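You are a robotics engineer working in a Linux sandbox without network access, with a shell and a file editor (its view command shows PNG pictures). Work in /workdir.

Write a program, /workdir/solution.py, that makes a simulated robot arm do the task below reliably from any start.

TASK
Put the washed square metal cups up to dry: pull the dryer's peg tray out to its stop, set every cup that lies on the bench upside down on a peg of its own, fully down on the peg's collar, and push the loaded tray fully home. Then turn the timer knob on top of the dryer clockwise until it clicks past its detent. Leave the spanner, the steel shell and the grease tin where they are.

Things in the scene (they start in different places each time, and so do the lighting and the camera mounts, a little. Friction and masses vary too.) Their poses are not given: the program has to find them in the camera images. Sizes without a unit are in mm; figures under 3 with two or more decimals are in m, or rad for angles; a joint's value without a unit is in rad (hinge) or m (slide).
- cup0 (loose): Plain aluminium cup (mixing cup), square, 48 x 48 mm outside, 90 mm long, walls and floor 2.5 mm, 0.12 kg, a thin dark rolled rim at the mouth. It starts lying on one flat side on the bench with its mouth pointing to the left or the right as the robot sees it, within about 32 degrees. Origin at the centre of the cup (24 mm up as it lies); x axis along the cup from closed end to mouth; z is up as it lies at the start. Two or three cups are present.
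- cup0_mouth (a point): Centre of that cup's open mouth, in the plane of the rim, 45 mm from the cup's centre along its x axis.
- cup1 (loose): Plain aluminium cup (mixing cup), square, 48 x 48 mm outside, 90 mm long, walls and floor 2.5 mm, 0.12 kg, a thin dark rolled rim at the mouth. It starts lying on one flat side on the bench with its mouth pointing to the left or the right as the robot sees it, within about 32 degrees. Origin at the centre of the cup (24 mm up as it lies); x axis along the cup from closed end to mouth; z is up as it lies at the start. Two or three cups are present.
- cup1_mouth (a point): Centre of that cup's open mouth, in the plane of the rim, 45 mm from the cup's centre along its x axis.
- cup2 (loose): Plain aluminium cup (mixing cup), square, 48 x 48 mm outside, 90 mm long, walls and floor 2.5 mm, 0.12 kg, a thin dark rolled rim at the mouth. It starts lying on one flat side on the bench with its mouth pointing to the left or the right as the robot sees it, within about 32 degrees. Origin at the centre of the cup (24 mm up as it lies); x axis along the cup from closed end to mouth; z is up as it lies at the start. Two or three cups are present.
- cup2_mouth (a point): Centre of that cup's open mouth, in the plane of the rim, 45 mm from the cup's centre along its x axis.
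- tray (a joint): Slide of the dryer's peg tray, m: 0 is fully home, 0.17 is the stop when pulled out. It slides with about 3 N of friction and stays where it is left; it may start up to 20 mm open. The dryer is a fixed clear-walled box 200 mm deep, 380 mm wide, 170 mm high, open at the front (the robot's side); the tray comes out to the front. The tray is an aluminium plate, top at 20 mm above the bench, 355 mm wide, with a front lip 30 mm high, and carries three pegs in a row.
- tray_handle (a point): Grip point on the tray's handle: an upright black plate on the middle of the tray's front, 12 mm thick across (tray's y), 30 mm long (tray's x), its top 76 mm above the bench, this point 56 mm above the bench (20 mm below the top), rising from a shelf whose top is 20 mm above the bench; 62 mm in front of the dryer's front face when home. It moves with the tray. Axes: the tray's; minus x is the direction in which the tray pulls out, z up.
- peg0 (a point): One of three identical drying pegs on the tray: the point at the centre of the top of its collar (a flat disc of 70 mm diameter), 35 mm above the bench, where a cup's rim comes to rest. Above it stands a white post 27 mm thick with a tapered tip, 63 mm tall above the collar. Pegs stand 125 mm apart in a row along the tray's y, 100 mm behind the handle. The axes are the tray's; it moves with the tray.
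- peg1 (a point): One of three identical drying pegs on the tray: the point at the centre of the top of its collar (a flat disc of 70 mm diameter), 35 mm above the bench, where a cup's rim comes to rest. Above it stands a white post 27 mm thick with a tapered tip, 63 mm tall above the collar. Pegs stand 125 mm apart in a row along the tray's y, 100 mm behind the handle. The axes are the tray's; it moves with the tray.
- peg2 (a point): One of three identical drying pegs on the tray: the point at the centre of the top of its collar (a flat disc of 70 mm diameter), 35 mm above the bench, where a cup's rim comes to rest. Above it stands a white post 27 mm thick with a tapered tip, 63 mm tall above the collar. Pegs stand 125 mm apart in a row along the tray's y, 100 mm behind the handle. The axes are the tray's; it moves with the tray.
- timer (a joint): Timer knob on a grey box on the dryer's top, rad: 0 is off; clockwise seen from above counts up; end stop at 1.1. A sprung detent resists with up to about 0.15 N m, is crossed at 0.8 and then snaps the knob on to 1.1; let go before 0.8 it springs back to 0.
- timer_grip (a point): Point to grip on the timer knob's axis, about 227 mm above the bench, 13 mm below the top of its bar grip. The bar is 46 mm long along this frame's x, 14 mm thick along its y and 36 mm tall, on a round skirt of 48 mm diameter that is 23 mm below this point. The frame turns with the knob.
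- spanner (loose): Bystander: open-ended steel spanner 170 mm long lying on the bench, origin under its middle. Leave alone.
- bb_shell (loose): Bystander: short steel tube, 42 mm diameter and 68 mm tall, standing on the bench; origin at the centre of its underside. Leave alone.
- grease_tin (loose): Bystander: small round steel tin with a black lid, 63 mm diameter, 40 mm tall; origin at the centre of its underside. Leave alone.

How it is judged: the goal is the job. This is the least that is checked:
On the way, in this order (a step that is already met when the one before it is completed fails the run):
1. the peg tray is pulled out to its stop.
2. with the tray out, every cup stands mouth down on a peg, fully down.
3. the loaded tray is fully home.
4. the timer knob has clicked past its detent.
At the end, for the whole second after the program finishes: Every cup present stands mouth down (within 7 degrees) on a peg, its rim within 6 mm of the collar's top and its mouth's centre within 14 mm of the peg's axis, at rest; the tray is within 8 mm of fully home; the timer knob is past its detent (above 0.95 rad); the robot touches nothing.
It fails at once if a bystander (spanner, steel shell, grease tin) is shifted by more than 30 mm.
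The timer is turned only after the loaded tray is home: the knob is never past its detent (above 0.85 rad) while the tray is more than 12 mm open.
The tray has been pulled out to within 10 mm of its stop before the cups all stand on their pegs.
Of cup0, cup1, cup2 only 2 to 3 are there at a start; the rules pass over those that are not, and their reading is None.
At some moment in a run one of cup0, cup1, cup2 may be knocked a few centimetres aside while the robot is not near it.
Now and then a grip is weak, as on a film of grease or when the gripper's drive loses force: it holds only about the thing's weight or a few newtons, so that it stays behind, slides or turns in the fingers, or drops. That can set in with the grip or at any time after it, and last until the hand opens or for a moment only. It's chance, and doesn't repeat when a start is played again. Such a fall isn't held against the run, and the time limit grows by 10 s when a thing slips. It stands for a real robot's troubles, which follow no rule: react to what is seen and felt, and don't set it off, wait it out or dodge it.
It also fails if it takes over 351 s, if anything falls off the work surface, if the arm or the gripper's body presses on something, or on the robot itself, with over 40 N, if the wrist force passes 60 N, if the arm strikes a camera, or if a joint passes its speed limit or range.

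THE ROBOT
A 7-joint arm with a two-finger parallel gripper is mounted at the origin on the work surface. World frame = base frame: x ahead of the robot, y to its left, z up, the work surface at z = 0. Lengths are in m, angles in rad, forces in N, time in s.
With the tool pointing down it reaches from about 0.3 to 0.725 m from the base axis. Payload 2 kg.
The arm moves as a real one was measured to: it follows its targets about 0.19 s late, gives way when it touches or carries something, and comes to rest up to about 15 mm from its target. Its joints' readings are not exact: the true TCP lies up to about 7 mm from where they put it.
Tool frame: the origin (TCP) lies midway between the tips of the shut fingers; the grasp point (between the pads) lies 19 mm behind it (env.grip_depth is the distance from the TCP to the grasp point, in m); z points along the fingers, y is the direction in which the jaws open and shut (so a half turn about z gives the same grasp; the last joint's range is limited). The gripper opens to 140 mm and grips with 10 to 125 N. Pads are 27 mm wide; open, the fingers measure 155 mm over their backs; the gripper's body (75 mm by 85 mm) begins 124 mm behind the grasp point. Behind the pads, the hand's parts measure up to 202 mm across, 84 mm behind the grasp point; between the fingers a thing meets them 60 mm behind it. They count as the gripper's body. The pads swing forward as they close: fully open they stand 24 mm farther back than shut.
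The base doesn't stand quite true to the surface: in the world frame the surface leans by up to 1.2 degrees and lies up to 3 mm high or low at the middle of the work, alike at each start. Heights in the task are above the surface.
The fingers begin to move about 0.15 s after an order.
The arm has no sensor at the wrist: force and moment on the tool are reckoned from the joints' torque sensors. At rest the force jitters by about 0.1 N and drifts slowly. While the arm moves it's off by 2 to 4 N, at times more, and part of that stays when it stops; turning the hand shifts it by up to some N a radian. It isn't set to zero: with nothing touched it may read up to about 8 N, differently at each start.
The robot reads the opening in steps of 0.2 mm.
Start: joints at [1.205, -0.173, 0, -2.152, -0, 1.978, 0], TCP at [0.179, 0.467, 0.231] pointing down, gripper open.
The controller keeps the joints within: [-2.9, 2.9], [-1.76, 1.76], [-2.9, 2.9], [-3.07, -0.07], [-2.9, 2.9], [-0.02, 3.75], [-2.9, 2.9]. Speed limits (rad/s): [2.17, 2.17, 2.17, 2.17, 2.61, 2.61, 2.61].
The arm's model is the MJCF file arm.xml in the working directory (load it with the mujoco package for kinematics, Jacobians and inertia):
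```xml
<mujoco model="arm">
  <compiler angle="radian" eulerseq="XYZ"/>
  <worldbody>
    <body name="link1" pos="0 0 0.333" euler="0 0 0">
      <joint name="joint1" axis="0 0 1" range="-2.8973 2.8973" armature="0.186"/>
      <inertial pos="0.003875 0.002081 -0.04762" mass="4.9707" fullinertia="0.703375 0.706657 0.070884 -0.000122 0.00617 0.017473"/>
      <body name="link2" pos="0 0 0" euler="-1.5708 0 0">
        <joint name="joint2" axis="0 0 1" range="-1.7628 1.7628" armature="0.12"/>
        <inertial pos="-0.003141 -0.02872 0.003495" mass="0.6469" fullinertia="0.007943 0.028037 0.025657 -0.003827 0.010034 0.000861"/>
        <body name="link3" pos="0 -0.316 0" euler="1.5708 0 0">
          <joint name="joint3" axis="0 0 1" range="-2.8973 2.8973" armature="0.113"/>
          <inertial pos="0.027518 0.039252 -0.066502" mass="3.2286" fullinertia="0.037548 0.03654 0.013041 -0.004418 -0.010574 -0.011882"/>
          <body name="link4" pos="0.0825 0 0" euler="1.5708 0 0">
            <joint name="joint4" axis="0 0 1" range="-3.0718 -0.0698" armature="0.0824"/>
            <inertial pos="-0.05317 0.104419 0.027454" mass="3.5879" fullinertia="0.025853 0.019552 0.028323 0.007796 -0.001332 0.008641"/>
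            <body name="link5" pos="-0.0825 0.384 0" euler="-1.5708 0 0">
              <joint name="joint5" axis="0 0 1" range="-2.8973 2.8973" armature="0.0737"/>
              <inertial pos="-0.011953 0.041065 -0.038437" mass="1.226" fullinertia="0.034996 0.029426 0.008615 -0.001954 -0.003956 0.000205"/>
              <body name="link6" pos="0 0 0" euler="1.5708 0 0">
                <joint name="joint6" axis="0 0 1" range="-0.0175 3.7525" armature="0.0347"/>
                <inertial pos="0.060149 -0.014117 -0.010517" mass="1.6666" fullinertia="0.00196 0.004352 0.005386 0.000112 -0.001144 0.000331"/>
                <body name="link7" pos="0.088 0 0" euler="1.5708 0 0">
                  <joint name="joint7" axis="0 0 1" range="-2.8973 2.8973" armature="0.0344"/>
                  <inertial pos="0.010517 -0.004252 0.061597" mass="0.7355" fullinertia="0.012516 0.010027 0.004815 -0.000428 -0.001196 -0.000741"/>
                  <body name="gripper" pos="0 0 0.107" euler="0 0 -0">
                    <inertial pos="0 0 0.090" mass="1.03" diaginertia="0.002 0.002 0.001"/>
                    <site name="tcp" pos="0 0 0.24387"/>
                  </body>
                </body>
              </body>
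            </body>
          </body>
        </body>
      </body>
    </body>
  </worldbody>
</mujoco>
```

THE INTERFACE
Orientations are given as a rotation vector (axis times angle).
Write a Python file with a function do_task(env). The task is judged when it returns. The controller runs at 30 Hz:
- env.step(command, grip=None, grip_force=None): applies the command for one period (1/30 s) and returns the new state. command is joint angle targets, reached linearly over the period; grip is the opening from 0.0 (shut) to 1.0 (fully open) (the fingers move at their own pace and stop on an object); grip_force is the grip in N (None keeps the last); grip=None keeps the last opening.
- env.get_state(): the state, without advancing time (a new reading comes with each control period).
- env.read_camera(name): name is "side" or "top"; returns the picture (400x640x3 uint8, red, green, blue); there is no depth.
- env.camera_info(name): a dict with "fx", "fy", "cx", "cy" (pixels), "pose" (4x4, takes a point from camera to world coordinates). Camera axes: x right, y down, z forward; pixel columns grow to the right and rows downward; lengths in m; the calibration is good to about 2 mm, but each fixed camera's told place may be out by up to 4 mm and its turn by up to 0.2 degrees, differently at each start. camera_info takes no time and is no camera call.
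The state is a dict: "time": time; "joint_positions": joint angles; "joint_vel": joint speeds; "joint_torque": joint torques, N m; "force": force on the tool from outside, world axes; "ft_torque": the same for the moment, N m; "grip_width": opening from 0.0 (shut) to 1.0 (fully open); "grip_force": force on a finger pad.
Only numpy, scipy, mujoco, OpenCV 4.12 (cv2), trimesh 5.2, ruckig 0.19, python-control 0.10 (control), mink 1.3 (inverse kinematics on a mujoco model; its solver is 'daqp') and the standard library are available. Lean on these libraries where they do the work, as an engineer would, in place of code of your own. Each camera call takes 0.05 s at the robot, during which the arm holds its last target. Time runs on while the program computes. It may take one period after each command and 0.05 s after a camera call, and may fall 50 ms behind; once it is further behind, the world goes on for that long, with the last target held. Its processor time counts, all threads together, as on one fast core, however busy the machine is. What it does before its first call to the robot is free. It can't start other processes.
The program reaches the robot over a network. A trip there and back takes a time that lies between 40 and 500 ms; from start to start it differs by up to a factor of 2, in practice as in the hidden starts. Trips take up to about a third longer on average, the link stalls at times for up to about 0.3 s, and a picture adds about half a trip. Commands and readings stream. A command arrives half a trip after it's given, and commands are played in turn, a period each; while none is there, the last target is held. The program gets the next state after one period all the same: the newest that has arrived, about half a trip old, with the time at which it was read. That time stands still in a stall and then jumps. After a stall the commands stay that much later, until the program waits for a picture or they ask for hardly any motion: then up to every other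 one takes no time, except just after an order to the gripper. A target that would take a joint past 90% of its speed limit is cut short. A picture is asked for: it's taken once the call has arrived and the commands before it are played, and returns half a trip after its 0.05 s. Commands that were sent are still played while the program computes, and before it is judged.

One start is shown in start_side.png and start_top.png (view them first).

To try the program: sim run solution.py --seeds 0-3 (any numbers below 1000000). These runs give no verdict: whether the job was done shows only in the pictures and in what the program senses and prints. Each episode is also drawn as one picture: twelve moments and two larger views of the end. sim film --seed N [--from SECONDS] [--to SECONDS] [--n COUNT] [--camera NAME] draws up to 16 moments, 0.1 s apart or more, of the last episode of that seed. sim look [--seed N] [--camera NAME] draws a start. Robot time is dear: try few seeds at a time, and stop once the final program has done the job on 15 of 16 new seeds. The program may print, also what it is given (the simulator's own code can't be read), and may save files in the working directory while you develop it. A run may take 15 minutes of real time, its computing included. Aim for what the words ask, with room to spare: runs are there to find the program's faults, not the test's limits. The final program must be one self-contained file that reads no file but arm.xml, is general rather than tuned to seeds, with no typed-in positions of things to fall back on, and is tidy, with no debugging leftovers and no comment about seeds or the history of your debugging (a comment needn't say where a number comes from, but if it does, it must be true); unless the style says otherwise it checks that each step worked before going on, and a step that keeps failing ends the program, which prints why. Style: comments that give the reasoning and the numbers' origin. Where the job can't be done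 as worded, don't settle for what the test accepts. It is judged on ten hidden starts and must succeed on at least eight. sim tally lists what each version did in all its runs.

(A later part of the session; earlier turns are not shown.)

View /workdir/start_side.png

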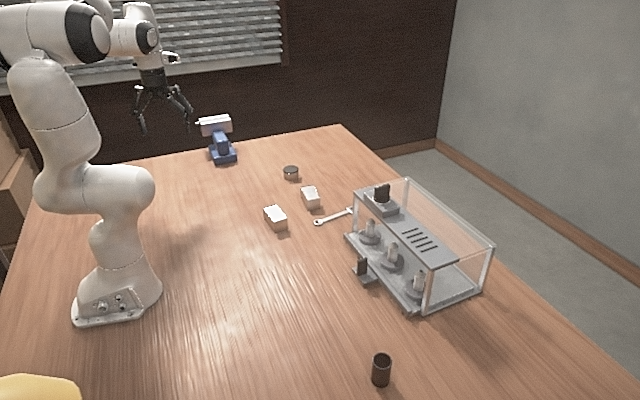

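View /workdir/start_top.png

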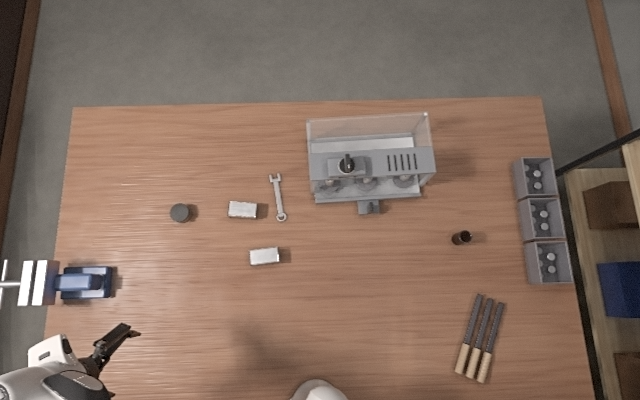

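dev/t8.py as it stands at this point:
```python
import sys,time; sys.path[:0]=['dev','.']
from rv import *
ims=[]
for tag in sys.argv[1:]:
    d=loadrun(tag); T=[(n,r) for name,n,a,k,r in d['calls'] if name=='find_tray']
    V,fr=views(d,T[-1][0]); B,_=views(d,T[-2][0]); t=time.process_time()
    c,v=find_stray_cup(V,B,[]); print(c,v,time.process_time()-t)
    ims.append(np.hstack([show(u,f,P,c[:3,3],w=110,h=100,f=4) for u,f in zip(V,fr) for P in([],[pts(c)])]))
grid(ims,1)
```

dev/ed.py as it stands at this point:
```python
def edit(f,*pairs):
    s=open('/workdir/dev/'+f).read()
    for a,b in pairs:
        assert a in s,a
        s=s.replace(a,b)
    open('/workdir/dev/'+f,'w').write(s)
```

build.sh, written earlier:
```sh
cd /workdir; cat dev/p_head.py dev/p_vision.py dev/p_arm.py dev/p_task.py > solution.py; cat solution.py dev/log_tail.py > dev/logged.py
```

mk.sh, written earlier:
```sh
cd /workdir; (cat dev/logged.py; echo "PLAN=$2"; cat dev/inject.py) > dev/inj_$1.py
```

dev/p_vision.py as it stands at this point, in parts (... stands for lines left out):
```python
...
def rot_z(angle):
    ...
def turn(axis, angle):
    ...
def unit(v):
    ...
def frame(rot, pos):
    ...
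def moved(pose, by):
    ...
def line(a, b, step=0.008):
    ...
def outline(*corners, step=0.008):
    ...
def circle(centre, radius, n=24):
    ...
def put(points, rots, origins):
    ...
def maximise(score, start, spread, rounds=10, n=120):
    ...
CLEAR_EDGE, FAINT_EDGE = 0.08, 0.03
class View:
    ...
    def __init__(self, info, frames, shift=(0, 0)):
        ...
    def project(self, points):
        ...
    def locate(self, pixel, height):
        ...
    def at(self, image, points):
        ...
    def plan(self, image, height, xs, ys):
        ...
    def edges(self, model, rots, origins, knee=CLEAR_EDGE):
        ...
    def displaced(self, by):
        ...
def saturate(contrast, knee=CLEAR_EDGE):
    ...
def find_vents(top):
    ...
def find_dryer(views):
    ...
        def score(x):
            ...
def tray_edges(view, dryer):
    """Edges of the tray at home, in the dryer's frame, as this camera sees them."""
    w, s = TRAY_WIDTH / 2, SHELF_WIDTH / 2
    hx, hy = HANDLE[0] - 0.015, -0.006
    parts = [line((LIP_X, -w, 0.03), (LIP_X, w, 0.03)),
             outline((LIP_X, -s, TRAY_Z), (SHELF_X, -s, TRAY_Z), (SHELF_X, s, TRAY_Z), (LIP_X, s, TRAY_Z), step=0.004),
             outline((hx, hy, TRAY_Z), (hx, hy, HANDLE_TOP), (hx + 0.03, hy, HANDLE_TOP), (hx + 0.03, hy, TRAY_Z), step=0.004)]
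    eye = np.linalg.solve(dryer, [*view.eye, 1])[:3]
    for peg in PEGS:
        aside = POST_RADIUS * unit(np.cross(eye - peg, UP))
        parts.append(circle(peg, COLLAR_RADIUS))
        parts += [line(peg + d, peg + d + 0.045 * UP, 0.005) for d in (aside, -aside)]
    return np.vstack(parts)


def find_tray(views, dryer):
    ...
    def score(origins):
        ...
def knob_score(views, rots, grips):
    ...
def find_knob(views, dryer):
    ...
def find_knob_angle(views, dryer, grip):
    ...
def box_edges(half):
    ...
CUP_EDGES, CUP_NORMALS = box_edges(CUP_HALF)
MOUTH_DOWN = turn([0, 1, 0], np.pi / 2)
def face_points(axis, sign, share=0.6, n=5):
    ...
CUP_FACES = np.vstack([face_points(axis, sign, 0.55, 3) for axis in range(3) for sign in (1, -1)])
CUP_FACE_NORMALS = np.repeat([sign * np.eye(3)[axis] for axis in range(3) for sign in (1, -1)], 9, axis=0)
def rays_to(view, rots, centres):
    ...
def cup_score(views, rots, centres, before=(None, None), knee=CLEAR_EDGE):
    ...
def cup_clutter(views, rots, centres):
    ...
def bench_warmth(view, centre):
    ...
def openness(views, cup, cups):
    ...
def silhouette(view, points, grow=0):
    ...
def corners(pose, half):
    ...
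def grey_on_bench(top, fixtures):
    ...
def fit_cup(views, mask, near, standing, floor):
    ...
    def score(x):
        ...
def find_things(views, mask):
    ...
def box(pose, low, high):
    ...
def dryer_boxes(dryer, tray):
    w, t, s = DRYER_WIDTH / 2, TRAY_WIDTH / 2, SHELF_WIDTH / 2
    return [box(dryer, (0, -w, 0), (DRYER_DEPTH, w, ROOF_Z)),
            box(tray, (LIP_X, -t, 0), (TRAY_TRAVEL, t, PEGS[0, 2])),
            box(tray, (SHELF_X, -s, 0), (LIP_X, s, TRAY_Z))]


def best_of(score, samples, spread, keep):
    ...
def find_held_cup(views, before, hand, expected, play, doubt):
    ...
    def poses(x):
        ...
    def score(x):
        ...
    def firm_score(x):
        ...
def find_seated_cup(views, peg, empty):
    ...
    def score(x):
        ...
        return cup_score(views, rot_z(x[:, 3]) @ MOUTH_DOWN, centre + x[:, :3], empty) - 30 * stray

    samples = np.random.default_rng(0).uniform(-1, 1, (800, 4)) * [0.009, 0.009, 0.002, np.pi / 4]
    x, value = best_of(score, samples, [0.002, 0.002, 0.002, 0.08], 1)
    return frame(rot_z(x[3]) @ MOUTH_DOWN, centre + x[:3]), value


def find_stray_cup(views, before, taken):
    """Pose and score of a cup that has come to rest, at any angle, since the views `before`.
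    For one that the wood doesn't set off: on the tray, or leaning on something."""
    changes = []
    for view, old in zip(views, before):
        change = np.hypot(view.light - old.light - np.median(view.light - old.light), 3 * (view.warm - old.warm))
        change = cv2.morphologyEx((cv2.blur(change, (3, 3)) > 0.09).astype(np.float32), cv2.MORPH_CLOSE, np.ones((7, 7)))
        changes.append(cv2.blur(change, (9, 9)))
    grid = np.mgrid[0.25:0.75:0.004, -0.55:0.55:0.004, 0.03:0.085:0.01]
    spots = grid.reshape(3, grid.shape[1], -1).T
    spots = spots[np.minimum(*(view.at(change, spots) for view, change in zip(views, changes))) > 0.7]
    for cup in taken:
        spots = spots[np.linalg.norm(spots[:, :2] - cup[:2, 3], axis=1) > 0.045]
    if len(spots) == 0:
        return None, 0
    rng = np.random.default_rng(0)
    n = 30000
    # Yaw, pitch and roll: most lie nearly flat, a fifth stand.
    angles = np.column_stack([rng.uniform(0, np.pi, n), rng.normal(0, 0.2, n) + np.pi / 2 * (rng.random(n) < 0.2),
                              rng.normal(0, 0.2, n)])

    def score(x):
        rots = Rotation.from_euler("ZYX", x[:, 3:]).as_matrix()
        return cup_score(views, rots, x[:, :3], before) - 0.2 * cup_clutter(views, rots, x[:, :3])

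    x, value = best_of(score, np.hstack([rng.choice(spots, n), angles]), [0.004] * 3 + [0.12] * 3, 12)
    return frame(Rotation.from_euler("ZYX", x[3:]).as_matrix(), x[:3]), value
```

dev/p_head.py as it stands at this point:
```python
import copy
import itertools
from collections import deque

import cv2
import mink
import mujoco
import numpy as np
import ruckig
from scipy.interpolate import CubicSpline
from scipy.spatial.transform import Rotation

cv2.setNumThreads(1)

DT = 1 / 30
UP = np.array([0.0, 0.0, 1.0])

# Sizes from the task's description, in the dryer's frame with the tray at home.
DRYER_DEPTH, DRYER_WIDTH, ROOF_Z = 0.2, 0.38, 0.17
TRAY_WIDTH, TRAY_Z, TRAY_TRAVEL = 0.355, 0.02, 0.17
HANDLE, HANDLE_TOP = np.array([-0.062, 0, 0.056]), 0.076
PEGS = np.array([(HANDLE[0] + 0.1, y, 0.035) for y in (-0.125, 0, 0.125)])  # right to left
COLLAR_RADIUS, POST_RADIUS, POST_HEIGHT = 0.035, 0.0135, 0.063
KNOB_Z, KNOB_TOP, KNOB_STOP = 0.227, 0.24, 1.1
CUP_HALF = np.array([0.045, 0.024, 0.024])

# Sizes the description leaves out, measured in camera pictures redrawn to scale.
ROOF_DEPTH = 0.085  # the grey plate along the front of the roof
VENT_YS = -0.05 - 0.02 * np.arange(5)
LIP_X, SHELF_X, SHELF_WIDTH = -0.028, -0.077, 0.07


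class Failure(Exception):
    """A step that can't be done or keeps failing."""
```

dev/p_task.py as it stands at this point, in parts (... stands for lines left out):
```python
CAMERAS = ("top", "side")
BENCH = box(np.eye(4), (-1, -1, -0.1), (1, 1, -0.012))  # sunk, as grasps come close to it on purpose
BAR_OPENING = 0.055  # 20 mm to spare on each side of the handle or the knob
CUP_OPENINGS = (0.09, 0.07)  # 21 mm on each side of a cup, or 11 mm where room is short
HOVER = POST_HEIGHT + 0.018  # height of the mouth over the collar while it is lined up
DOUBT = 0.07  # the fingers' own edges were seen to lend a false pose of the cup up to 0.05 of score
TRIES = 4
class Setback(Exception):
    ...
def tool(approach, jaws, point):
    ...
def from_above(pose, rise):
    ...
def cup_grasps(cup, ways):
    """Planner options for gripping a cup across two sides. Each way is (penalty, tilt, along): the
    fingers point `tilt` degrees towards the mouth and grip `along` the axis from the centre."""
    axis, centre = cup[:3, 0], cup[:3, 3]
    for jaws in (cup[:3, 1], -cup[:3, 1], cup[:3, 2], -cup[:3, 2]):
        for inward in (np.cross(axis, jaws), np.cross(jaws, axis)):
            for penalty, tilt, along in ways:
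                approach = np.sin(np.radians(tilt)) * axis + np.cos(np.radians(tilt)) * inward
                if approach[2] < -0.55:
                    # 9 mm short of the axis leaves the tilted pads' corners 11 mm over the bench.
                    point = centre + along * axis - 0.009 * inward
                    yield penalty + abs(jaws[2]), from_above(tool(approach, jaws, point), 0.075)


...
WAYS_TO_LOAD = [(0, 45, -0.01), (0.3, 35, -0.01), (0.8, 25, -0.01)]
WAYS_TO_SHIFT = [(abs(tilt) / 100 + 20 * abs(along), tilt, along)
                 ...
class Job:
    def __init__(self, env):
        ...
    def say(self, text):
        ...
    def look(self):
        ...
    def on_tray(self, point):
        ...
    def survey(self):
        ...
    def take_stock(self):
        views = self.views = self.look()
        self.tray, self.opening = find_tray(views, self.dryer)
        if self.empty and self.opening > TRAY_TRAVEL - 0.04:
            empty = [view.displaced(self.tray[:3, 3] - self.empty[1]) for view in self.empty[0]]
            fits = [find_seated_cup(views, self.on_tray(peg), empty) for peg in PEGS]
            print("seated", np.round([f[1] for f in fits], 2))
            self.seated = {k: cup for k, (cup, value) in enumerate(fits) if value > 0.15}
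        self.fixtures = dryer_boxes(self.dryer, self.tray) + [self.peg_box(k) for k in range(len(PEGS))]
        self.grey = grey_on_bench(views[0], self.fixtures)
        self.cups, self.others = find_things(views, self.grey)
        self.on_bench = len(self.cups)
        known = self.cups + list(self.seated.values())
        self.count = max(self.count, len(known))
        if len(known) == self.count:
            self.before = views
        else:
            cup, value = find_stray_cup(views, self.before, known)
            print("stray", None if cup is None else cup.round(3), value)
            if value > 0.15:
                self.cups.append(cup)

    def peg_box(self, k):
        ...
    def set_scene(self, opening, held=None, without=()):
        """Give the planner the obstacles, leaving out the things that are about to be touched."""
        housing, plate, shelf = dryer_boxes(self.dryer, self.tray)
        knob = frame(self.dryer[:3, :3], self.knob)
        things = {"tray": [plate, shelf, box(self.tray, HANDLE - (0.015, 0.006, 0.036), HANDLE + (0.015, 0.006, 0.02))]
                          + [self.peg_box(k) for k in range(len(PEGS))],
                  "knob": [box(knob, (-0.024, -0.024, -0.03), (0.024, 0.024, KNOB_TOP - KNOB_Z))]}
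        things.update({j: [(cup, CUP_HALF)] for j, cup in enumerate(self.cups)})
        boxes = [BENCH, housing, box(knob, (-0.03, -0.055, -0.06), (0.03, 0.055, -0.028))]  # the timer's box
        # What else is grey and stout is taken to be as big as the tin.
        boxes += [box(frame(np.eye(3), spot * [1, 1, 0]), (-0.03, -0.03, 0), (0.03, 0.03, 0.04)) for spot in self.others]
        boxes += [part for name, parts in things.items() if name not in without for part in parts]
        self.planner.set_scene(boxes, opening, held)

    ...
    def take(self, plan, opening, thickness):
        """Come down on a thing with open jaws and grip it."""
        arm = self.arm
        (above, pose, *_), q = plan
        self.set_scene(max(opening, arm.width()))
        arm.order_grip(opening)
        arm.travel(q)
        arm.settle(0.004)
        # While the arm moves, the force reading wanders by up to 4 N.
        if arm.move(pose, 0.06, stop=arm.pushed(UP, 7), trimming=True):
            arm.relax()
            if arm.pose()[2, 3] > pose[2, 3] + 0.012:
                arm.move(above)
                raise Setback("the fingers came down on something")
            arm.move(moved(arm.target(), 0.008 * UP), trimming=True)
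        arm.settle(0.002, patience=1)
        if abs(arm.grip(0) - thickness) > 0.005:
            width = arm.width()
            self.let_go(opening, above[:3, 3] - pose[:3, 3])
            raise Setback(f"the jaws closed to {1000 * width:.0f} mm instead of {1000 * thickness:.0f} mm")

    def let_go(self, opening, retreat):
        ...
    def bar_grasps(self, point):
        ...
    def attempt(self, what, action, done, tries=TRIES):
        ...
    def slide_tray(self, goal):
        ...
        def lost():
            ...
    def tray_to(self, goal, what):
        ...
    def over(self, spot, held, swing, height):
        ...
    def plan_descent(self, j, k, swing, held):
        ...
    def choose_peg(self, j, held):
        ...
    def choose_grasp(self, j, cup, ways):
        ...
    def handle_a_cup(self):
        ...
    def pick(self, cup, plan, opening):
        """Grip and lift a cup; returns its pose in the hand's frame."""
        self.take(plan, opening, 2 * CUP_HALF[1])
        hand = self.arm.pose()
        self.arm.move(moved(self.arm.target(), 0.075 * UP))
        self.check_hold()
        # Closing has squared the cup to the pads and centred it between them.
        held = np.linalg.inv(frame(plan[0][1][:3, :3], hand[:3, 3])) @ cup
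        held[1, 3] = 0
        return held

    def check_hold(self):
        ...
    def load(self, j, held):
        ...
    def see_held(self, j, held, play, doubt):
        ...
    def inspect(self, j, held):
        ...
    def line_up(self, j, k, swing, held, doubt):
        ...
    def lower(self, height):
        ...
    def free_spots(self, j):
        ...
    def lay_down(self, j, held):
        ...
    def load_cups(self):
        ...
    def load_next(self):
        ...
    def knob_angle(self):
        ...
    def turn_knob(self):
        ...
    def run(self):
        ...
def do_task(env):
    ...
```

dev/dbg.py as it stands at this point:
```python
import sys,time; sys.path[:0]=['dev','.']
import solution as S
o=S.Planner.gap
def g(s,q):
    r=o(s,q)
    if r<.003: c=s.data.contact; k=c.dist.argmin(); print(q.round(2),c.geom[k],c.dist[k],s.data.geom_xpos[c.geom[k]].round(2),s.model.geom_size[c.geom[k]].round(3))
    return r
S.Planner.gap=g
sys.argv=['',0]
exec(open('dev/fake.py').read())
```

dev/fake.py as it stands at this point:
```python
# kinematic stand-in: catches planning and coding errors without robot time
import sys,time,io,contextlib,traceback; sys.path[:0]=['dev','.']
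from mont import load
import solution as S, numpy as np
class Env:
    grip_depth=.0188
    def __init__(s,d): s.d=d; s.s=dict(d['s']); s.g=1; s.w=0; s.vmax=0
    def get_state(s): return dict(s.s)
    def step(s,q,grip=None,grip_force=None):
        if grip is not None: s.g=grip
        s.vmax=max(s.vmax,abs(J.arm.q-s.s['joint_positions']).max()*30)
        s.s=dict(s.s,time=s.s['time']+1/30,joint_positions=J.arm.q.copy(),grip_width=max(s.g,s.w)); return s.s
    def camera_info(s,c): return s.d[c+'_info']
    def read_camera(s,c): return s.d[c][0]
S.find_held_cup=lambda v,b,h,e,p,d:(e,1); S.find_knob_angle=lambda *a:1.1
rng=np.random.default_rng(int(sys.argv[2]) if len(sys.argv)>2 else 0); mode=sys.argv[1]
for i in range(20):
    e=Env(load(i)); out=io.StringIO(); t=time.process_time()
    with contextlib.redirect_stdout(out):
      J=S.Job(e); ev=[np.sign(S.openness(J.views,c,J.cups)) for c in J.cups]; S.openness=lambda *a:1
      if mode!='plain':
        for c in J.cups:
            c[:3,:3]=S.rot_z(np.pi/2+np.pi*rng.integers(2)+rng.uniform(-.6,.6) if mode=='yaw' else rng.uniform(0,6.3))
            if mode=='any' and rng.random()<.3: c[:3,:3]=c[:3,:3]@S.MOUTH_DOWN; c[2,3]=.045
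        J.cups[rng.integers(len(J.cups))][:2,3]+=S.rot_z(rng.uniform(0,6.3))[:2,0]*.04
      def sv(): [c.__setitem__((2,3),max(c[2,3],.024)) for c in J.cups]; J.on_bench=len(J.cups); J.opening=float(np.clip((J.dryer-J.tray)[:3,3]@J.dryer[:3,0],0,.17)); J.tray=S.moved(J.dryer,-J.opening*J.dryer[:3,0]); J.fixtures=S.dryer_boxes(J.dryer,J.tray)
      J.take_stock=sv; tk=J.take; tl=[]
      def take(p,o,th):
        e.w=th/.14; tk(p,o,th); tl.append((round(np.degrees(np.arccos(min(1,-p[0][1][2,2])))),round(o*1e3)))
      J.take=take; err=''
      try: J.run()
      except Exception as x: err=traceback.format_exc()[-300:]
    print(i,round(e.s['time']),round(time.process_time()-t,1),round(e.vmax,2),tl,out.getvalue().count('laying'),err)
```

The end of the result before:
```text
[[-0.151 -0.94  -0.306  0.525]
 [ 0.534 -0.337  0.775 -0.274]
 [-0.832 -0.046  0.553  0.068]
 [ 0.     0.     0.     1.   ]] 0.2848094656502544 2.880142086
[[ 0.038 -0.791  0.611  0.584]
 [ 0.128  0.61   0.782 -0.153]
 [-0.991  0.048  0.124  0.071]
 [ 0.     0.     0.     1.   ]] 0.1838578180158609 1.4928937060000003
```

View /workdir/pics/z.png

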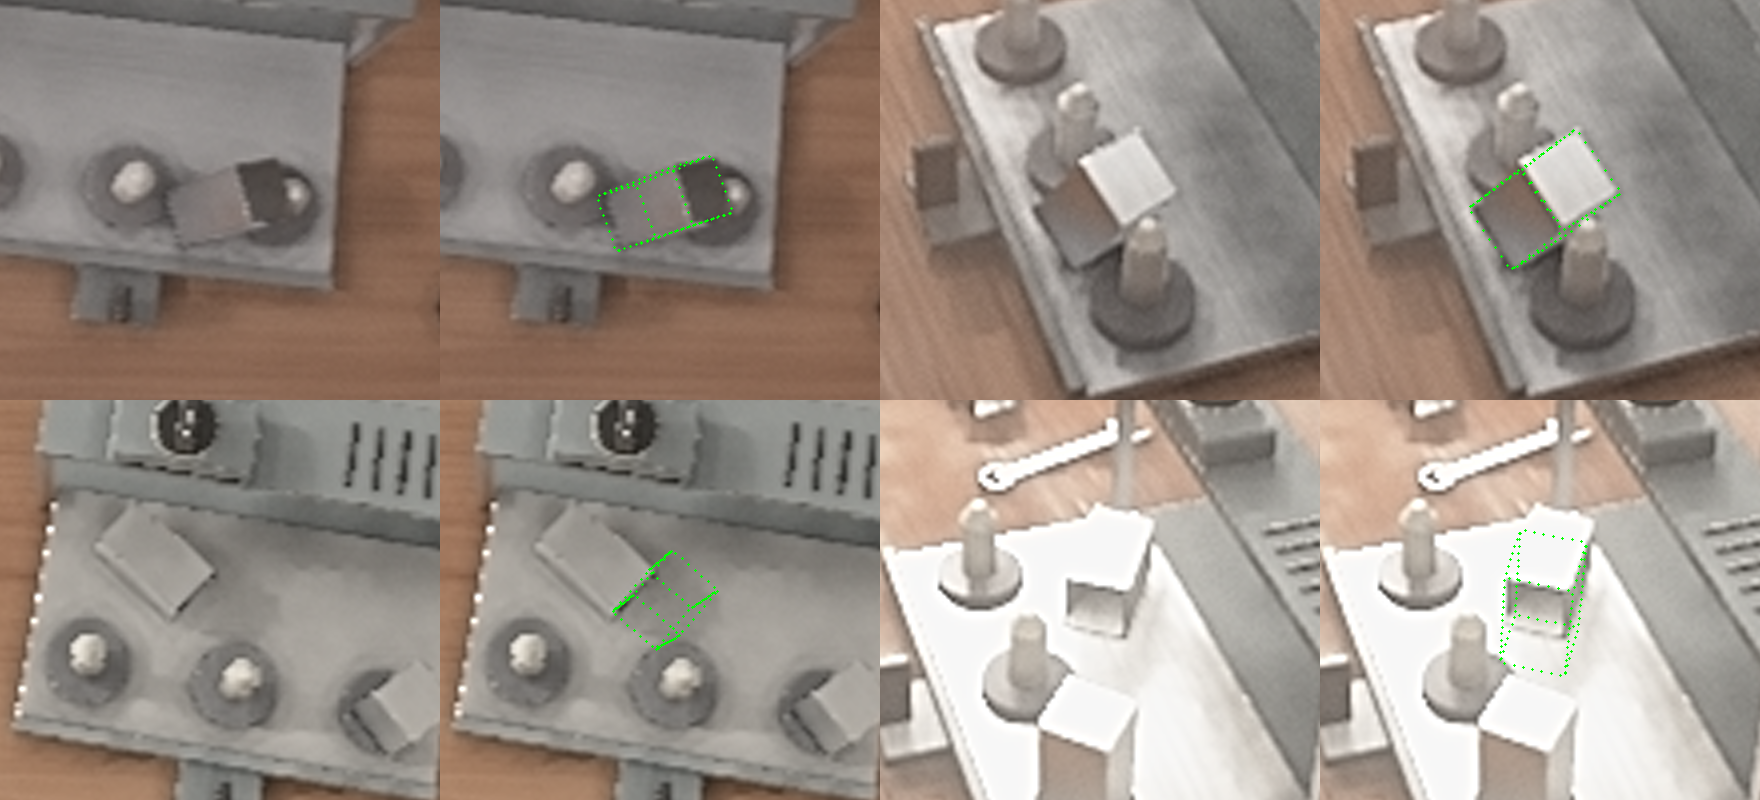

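```bash
cd /workdir; python - <<'E'
s=open('dev/p_vision.py').read()
a=s.index('def find_stray_cup');b=len(s)
s=s[:a]+'''def find_stray_cup(views, before, taken):
    """Pose and score of a cup that has come to rest, at any angle, since the views `before`.
    For one that the wood doesn't set off: on the tray, or leaning on something."""
    grid = np.mgrid[0.25:0.75:0.003, -0.55:0.55:0.003, 0.05:0.051][..., 0].T
    changed = np.ones(grid.shape[:2], bool)
    for view, old in zip(views, before):
        # A cup's faces can match the tray exactly, so look for new edges and fill in between them.
        new = cv2.blur(np.maximum(view.busy - old.busy, 0), (3, 3)) > 0.08
        new = cv2.morphologyEx(new.astype(np.uint8), cv2.MORPH_CLOSE, np.ones((21, 21), np.uint8))
        changed &= view.at(cv2.blur(new.astype(np.float32), (9, 9)), grid) > 0.6
    for cup in taken:
        changed &= np.linalg.norm(grid[..., :2] - cup[:2, 3], axis=2) > 0.045
    if not changed.any():
        return None, 0

    def rots(x):
        return Rotation.from_euler("ZYX", x[:, 3:]).as_matrix()

    def score(x):
        pose = rots(x), x[:, :3]
        return cup_score(views, *pose, before, FAINT_EDGE) - 0.4 * cup_clutter(views, *pose)

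    rng, n = np.random.default_rng(0), 20000
    fits = []
    for pitch, roll in ((0, 0), (np.pi / 2, 0), (rng.uniform(0, 1.3, n), rng.normal(0, 0.25, n))):  # lying, standing, leaning
        x = np.zeros((n, 6))
        x[:, :3] = rng.choice(grid[changed], n)
        x[:, 3], x[:, 4], x[:, 5] = rng.uniform(-np.pi, np.pi, n), pitch, roll
        x[:, 2] = abs(rots(x)[:, 2]) @ CUP_HALF + rng.choice([0, TRAY_Z, TRAY_Z, PEGS[0, 2]], n)
        fits.append(best_of(score, x, [0.004] * 3 + [0.1] * 3, 6))
    x, value = max(fits, key=lambda fit: fit[1])
    print(np.round([f[1] for f in fits],2), changed.sum())
    return frame(rots(x[None])[0], x[:3]), value
'''
open('dev/p_vision.py','w').write(s)
E
sh dev/build.sh;python dev/t8.py 13063 27042
```

View /workdir/pics/z.png

```text
[0.16 0.2  0.38] 850
[[-0.117 -0.943 -0.311  0.524]
 [ 0.517 -0.325  0.792 -0.277]
 [-0.848 -0.068  0.526  0.072]
 [ 0.     0.     0.     1.   ]] 0.3799293694160595 2.8511727139999996
[0.44 0.3  0.41] 1076
[[-0.61   0.791 -0.034  0.621]
 [-0.788 -0.611 -0.072 -0.091]
 [-0.078 -0.017  0.997  0.042]
 [ 0.     0.     0.     1.   ]] 0.437126731852271 2.8297079099999998
```

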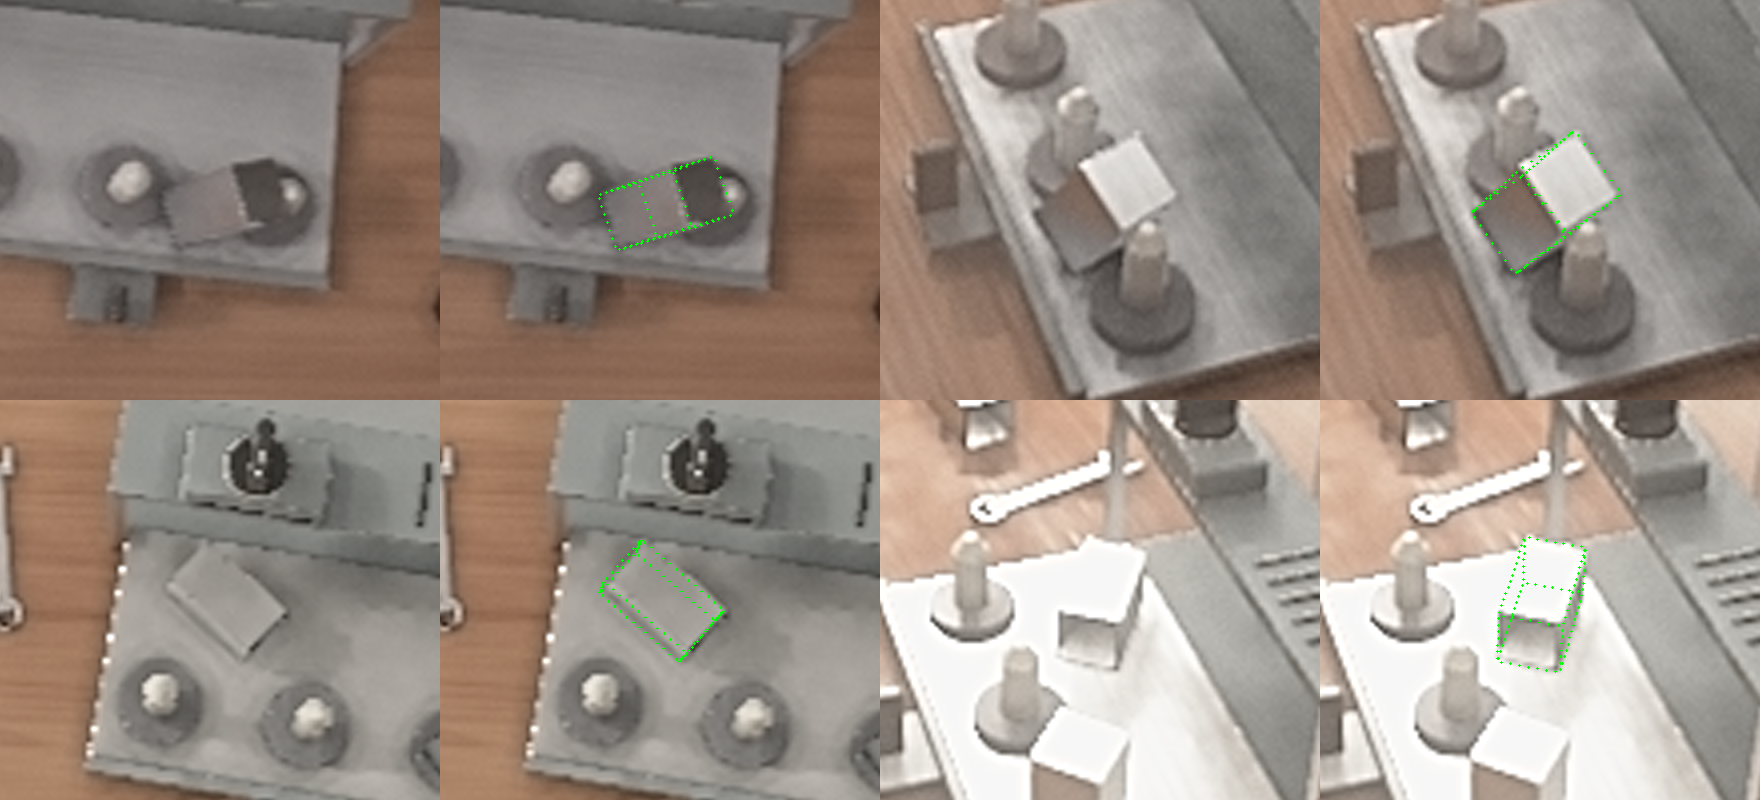

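```bash
cd /workdir; python - <<'E'
import sys; sys.path.insert(0,'dev')
from ed import edit
edit('p_vision.py',("(TRAY_TRAVEL, t, PEGS[0, 2])),","(TRAY_TRAVEL, t, TRAY_Z)),\n            box(tray, (LIP_X, -t, 0), (LIP_X + 0.008, t, LIP_Z)),"),("line((LIP_X, -w, 0.03), (LIP_X, w, 0.03))","line((LIP_X, -w, LIP_Z), (LIP_X, w, LIP_Z))"))
edit('p_head.py',("TRAY_WIDTH, TRAY_Z, TRAY_TRAVEL = 0.355, 0.02, 0.17","TRAY_WIDTH, TRAY_Z, LIP_Z, TRAY_TRAVEL = 0.355, 0.02, 0.03, 0.17"))
edit('p_task.py',("housing, plate, shelf = dryer","housing, *tray = dryer"),
('''        things = {"tray": [plate, shelf, box(self.tray, HANDLE - (0.015, 0.006, 0.036), HANDLE + (0.015, 0.006, 0.02))]
                          + [self.peg_box(k) for k in range(len(PEGS))],
''','''        tray.append(box(self.tray, HANDLE - (0.015, 0.006, 0.036), HANDLE + (0.015, 0.006, 0.02)))
        for k, peg in enumerate(PEGS):
            tray += [self.peg_box(k), box(self.tray, peg - (0.03, 0.03, 0.015), peg + (0.03, 0.03, 0))]
        things = {"tray": tray,
'''),("if value > 0.15:\n                self.cups","if value > 0.2:\n                self.cups"),("if value > 0.15}","if value > 0.17}"),
("from_above(tool(approach, jaws, point), 0.075)\n","""from_above(pose, 0.075)
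                    # Near the dryer's roof there may be room only along the fingers.
                    if tilt:
                        yield penalty + abs(jaws[2]) + 1, [moved(pose, -0.08 * approach), pose]
"""),("point = centre + along * axis - 0.009 * inward","pose = tool(approach, jaws, centre + along * axis - 0.009 * inward)"),
("        self.arm.move(moved(self.arm.target(), 0.075 * UP))\n","        self.arm.move(plan[0][0])\n"),
("            arm.move(moved(arm.target(), 0.008 * UP), trimming=True)","            arm.move(moved(arm.target(), 0.008 * UP), trimming=True)"),
("        if arm.move(pose, 0.06, stop=arm.pushed(UP, 7), trimming=True):","        back = unit(above[:3, 3] - pose[:3, 3])\n        if arm.move(pose, 0.06, stop=arm.pushed(back, 7), trimming=True):"),
("if arm.pose()[2, 3] > pose[2, 3] + 0.012:","if (arm.pose() - pose)[:3, 3] @ back > 0.012:"),("0.008 * UP), trimming","0.008 * back), trimming"))
E
sh dev/build.sh; cat > dev/t9.py <<'E'
import sys,time; sys.path[:0]=['dev','.']
src=open('dev/fake.py').read(); exec(src[:src.index('S.find_held')])
J=S.Job(Env(load(4))); J.tray=S.moved(J.dryer,-.17*J.dryer[:3,0]); rng=np.random.default_rng(0); R=[]
for i in range(150):
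    p=np.array([rng.uniform(-.02,.17),rng.uniform(-.18,.18),.044]); st=rng.random()<.2
    rot=S.rot_z(rng.uniform(0,6.3))@(S.MOUTH_DOWN if st else np.eye(3)); p[2]+=.021*st
    if min(np.max(abs((g-p)@rot)[[1,2] if st else [0,1]]-S.CUP_HALF[[1,2] if st else [0,1]]) for g in S.PEGS)<.014: continue
    p[2]+=.012*(min(np.linalg.norm((g-p)[:2]) for g in S.PEGS)<.06)
    J.cups=[S.frame(rot,J.on_tray(p))]; t=time.process_time(); g=J.choose_grasp(0,J.cups[0],S.WAYS_TO_SHIFT); R.append((p[0],bool(g),time.process_time()-t))
R=np.array(R)
for a,b in((-.02,.06),(.06,.1),(.1,.13),(.13,.17)): m=(R[:,0]>a)&(R[:,0]<b); print(a,b,m.sum(),R[m,1].mean(),R[m,2].max())
E
python dev/t9.py; sh dev/mk.sh a "[('carry',30,12,.07,0),('inspect',40,12,.07,1)]"; sh dev/mk.sh b "[('carry',22,12,.07,0),('inspect',85,12,.07,1),('carry',40,12,.07,1)]"
(sim run dev/inj_a.py --seeds 10;  sim run dev/inj_b.py --seeds 11) | cut -c1-150 | grep -vE "tray end|held|left|miss"
```

```text
-0.02 0.06 19 0.9473684210526315 0.6326571170000008
0.06 0.1 22 0.7272727272727273 0.833410789000002
0.1 0.13 26 0.5384615384615384 0.8322464069999995
0.13 0.17 37 0.2702702702702703 0.8328399650000016
seed 10: ran (196.32 s, 5.94 s of it while the program computed)
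  peaks (forces smoothed over 0.04 s; joint_speed as a share of its limit): {'wrist_N': 17.24, 'joint_speed': 0.59}
  printed:
    tag 13063
      0.0 s  2 cups found
     20.5 s  pulling the tray out: done
    load [0.426 0.165 0.028] -0.67
     40.6 s  cup 1 of 2: the cup slipped from the fingers
    seated [0.12 0.09 0.03]
    [0.23 0.37 0.3 ] 675
    stray [[-0.025  0.835 -0.549  0.523]
     [-0.032 -0.55  -0.835 -0.263]
     [-0.999 -0.003  0.041  0.063]
     [ 0.     0.     0.     1.   ]] 0.37001552926065706
     43.5 s  laying a cup out on the bench
    seated [0.03 0.03 0.03]
    load [ 0.346 -0.302  0.021] 0.39
    seated [0.26 0.05 0.03]
     98.4 s  cup 1 of 2: done
    load [0.51  0.348 0.031] 0.79
    112.1 s  cup 2 of 2: the cup slipped from the fingers
    seated [0.26 0.05 0.06]
    114.4 s  laying a cup out on the bench
    seated [0.26 0.05 0.04]
    load [0.464 0.099 0.027] -0.62
    seated [0.28 0.2  0.06]
    159.7 s  cup 2 of 2: done
    178.0 s  pushing the tray home: done
    193.6 s  turning the timer: done
    0.0017888046790086533 1.0399999999999994
seed 10 drawn, picture: /workdir/pics/film_38_10.png
1 run
seed 11: ran (137.78 s, 15.01 s of it while the program computed)
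  peaks (forces smoothed over 0.04 s; joint_speed as a share of its limit): {'wrist_N': 26.68, 'joint_speed': 0.57}
  printed:
    tag 27042
      0.0 s  3 cups found
     20.5 s  pulling the tray out: done
    load [0.464 0.132 0.027] 0.35
     38.9 s  cup 1 of 3: the cup slipped from the fingers
    seated [0.03 0.04 0.04]
    [0.38 0.33 0.34] 1713
    stray [[ 0.436 -0.9   -0.018  0.624]
     [ 0.899  0.436 -0.034 -0.095]
     [ 0.039 -0.001  0.999  0.045]
     [ 0.     0.     0.     1.   ]] 0.3786315594270275
     41.5 s  laying a cup out on the bench
    seated [0.02 0.04 0.04]
    [0.38 0.32 0.37] 2334
    stray [[ 0.436 -0.9   -0.018  0.625]
     [ 0.899  0.436 -0.036 -0.094]
     [ 0.04  -0.001  0.999  0.044]
     [ 0.     0.     0.     1.   ]] 0.37891587283039024
     60.9 s  laying a cup out on the bench
    seated [0.03 0.04 0.04]
    [0.37 0.31 0.36] 2368
    stray [[-0.479  0.868 -0.131  0.626]
     [-0.876 -0.481  0.017 -0.097]
     [-0.049  0.123  0.991  0.046]
     [ 0.     0.     0.     1.   ]] 0.3747044127589501
     79.2 s  laying a cup out on the bench
    seated [0.03 0.04 0.04]
    [0.38 0.31 0.35] 2372
    stray [[ 0.436 -0.9   -0.017  0.625]
     [ 0.899  0.436 -0.035 -0.094]
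     [ 0.039 -0.     0.999  0.044]
     [ 0.     0.     0.     1.   ]] 0.3781846470441914
     97.3 s  laying a cup out on the bench
    seated [0.03 0.04 0.04]
    [0.38 0.32 0.36] 2324
    stray [[-0.435  0.9   -0.019  0.624]
     [-0.9   -0.436 -0.034 -0.095]
     [-0.039  0.002  0.999  0.045]
     [ 0.     0.     0.     1.   ]] 0.3791495087081032
    115.4 s  laying a cup out on the bench
    seated [0.02 0.04 0.04]
    [0.38 0.29 0.35] 2369
    stray [[ 0.437 -0.899 -0.017  0.625]
     [ 0.899  0.437 -0.036 -0.094]
     [ 0.04   0.001  0.999  0.044]
     [ 0.     0.     0.     1.   ]] 0.37945721596786286
    Stopped: cup 1 of 3: no success in 6 tries
seed 11 drawn, picture: /workdir/pics/film_39_11.png
1 run
```

```bash
cd /workdir; python dev/rv.py 27042 45 57 8 | cut -c1-120; sim film --seed 11 --from 45 --to 54 --n 12
```

View /workdir/pics/film_38_10.png

```text
45.23 [180.5 466.4 246.3] [-16.5   8.5   6. ] [ 0.1 -0.2 -2.2] [-2.6  0.  -2.1] [-0.13 -0.04  0.14] 74.1 0.0
45.48 [187.  462.1 244. ] [-73.6  35.4  36.3] [-0.1 -0.2 -8. ] [-5.3  0.9 -2.2] [-0.13 -0.    0.26] 90.0 0.0
45.76 [232.8 440.1 222.5] [-114.5   55.7   59.5] [ -0.1  -0.1 -12.6] [-7.2  4.3 -0.9] [-0.05  0.02  0.33] 90.0 0.0
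46.02 [317.7 396.6 181.1] [-102.4   47.8   55.6] [  0.   -0.1 -12.3] [-3.3  1.9 -1.7] [-0.13 -0.17  0.18] 90.0 0.0
46.29 [386.2 357.1 141.9] [-62.2  22.1  30.9] [-0.1 -0.1 -8. ] [-3.1  0.9 -2.7] [-0.16 -0.12  0.15] 90.0 0.0
46.57 [435.8 332.2 115.5] [-13.3  -2.4   4.9] [-0.2 -0.1 -2.3] [-2.5  2.4 -2.4] [-0.22 -0.25  0.13] 90.0 0.0
46.83 [449.5 332.3 107.6] [ 0.4 -2.3 -3. ] [-0.1  0.  -0.4] [-2.3  0.8 -1.5] [-0.08 -0.15  0.1 ] 90.0 0.0
47.09 [448.6 343.8 111.9] [-0.5  9.2  1.3] [ 0.3 -0.4  0.5] [-2.1  0.5 -1.7] [-0.05 -0.09  0.09] 90.0 0.0
47.36 [450.4 342.1 112.2] [1.3 7.5 1.6] [ 0.3 -0.4  0.4] [-3.9  1.2 -0.6] [-0.04 -0.09  0.18] 90.0 0.0
47.62 [454.5 336.3 111.7] [5.4 1.7 1. ] [ 0.2 -0.5 -0.1] [-3.1  4.3 -2.2] [-0.22 -0.13  0.05] 90.0 0.0
47.88 [454.9 335.  111. ] [5.8 0.4 0.4] [ 0.2 -0.4 -0.1] [-1.1  3.6 -2.1] [-0.19 -0.09 -0.02] 90.0 0.0
48.16 [452.2 335.9 110.2] [3.2 1.3 2.5] [ 0.1 -0.1  0. ] [-1.   1.9 -2.7] [-0.16 -0.11  0.01] 90.0 0.0
48.42 [449.7 336.4 108.9] [ 0.7  1.8 14.8] [-0.   0.   0.1] [-0.5  2.  -0.1] [-0.02 -0.04 -0.02] 90.0 0.0
48.67 [447.9 335.  103.4] [-1.2  0.4 25.3] [-0.1  0.2  0.1] [-0.7  2.3  0.8] [-0.01 -0.04 -0.02] 90.0 0.0
48.96 [447.8 334.6  87.3] [-1.3  0.  25.1] [-0.   0.1  0.1] [-2.3  1.6  0.1] [-0.01 -0.06  0.08] 90.0 0.0
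49.22 [448.9 334.7  71.1] [-0.2  0.1 24.8] [-0.   0.   0.1] [-1.7  1.1 -0. ] [-0.01 -0.06  0.06] 90.0 0.0
49.49 [449.2 334.6  54.3] [ 0.1  0.  18. ] [-0.  0.  0.] [-2.2  2.1 -0.3] [-0.05 -0.08  0.06] 90.0 0.0
49.75 [448.8 334.4  39.4] [-0.3 -0.2  3.8] [-0.   0.1  0. ] [-3.9  1.5 -0.4] [-0.04 -0.1   0.15] 90.0 0.0
50.02 [448.9 334.4  32.8] [-0.2 -0.1 -2.8] [-0.   0.1  0. ] [-2.   2.5 -0.4] [-0.06 -0.07  0.04] 90.0 0.0
50.27 [449.3 334.8  33. ] [ 0.3  0.2 -2.6] [0. 0. 0.] [-1.7  1.1 -0.5] [-0.04 -0.07  0.06] 90.0 0.0
50.54 [449.3 334.8  33. ] [ 0.3  0.2 -2.6] [0. 0. 0.] [-1.7  1.2 -0.6] [-0.06 -0.08  0.05] 90.0 0.0
50.83 [449.3 334.8  33. ] [ 0.3  0.2 -2.6] [0. 0. 0.] [-1.9  1.2 -0.8] [-0.06 -0.08  0.06] 90.0 0.0
51.08 [449.3 334.7  33. ] [ 0.2  0.1 -2.7] [0. 0. 0.] [-1.8  1.3 -0.8] [-0.05 -0.08  0.06] 90.0 0.0
51.36 [449.5 334.9  33.4] [ 0.4  0.3 -2.2] [ 0. -0.  0.] [-1.6  1.3 -2.4] [-0.13 -0.11  0.05] 90.0 0.0
51.62 [449.7 335.1  33.7] [ 0.7  0.5 -1.9] [ 0.1 -0.1  0. ] [-1.   1.   0.3] [-0.02 -0.32  0.17] 49.0 1.0
51.89 [450.7 335.8  35.9] [1.7 1.2 0.3] [ 0.2 -0.2  0. ] [-2.6  1.4 -5.3] [-0.22 -0.18  0.1 ] 46.6 50.2
52.16 [450.8 335.9  35.9] [ 1.7  1.3 -9.8] [ 0.2 -0.3  0. ] [-2.5  1.2 -5.4] [-0.24 -0.17  0.09] 46.6 50.2
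52.42 [449.5 334.9  36.2] [  0.4   0.3 -45. ] [ 0. -0.  0.] [-0.3  2.6 -4.8] [-0.21 -0.09 -0.05] 46.6 50.2
52.69 [450.4 335.6  59.1] [  1.4   1.  -49. ] [-0.1  0.2  0. ] [-1.9  2.1 -6.5] [-0.27 -0.2   0.05] 46.6 50.2
52.96 [451.4 336.3  98.3] [  2.5   1.9 -12.3] [ 0.1 -0.1  0. ] [-1.4  2.1 -3.5] [-0.2  -0.14  0.03] 46.6 50.2
53.21 [449.9 335.2 109.9] [18.8 14.6  3.8] [ 0.1 -0.1  2.1] [-0.   2.4 -3.5] [-0.13 -0.08 -0.05] 46.6 50.2
53.48 [442.8 329.1 102.8] [50.7 38.6  6.5] [-0.2  0.4  5.6] [-1.6  2.8 -1.2] [ 0.06 -0.19  0.07] 46.6 50.3
53.58 [435.8 323.   98.5] [55.8 42.   5.2] [-0.3  0.5  5.9] [ 0.6  3.2 -2.3] [-0.   -0.18 -0.04] 46.6 50.3
54.02 [389.7 286.4  89.2] [ 9.7  5.4 -4.1] [-0.4  0.7  1. ] [-1.4  2.8 -3.8] [-0.18 -0.12  0.02] 46.6 50.4
54.29 [380.7 279.9  88.9] [ 0.7 -1.1 -4.4] [-0.3  0.4  0.1] [-1.   3.8 -4.2] [-0.25  0.01 -0.04] 46.6 50.4
54.55 [382.2 280.9  96. ] [ 2.2 -0.1  2.7] [ 0.2 -0.3  0. ] [-3.6  1.6 -3.4] [-0.16 -0.15  0.17] 46.6 50.3
54.83 [380.6 279.8  95.2] [ 0.6 -1.2  2. ] [ 0.3 -0.3 -0.1] [-1.7  1.4 -2.4] [-0.1  -0.06  0.08] 46.6 50.3
55.08 [379.7 279.   94.3] [-0.3 -2.   6.9] [ 0.2 -0.2 -0.2] [-1.3  1.4 -3.3] [-0.15 -0.07  0.05] 46.6 50.3
55.35 [379.2 278.7  93.6] [-0.8 -2.3 19.1] [ 0.1 -0.1 -0.2] [-2.   2.1 -1.8] [-0.07 -0.07  0.07] 46.6 50.3
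55.62 [378.9 278.8  86.5] [-1.1 -2.2 25.3] [ 0.1 -0.1 -0.1] [ 0.3  1.6 -1.3] [-0.05  0.   -0.04] 46.6 50.3
55.89 [378.9 279.4  72.8] [-1.1 -1.6 24.9] [ 0.1 -0.1 -0.1] [-1.9  1.2 -2.2] [-0.08 -0.06  0.08] 46.6 50.3
56.15 [378.9 280.   59. ] [-1.1 -1.  24.4] [ 0.1 -0.   0. ] [-1.8  1.9 -1.9] [-0.07 -0.07  0.08] 46.6 50.3
56.42 [379.  280.3  44.7] [-1.  -0.7 23.5] [ 0.1 -0.   0. ] [-2.7  0.4 -1. ] [-0.   -0.06  0.13] 46.6 50.3
56.69 [379.3 280.6  32.6] [-0.7 -0.4 24.7] [ 0.1 -0.1  0. ] [-0.5  3.   2. ] [ 0.49 -0.64  0.06] 46.6 50.4
56.96 [381.3 282.3  32.5] [ 1.3  1.3 27.6] [ 0.4 -0.5  0. ] [-5.7 -1.9 13.3] [-0.66  1.11  0.19] 46.6 51.7
picture: /workdir/pics/part_0_11.png
```

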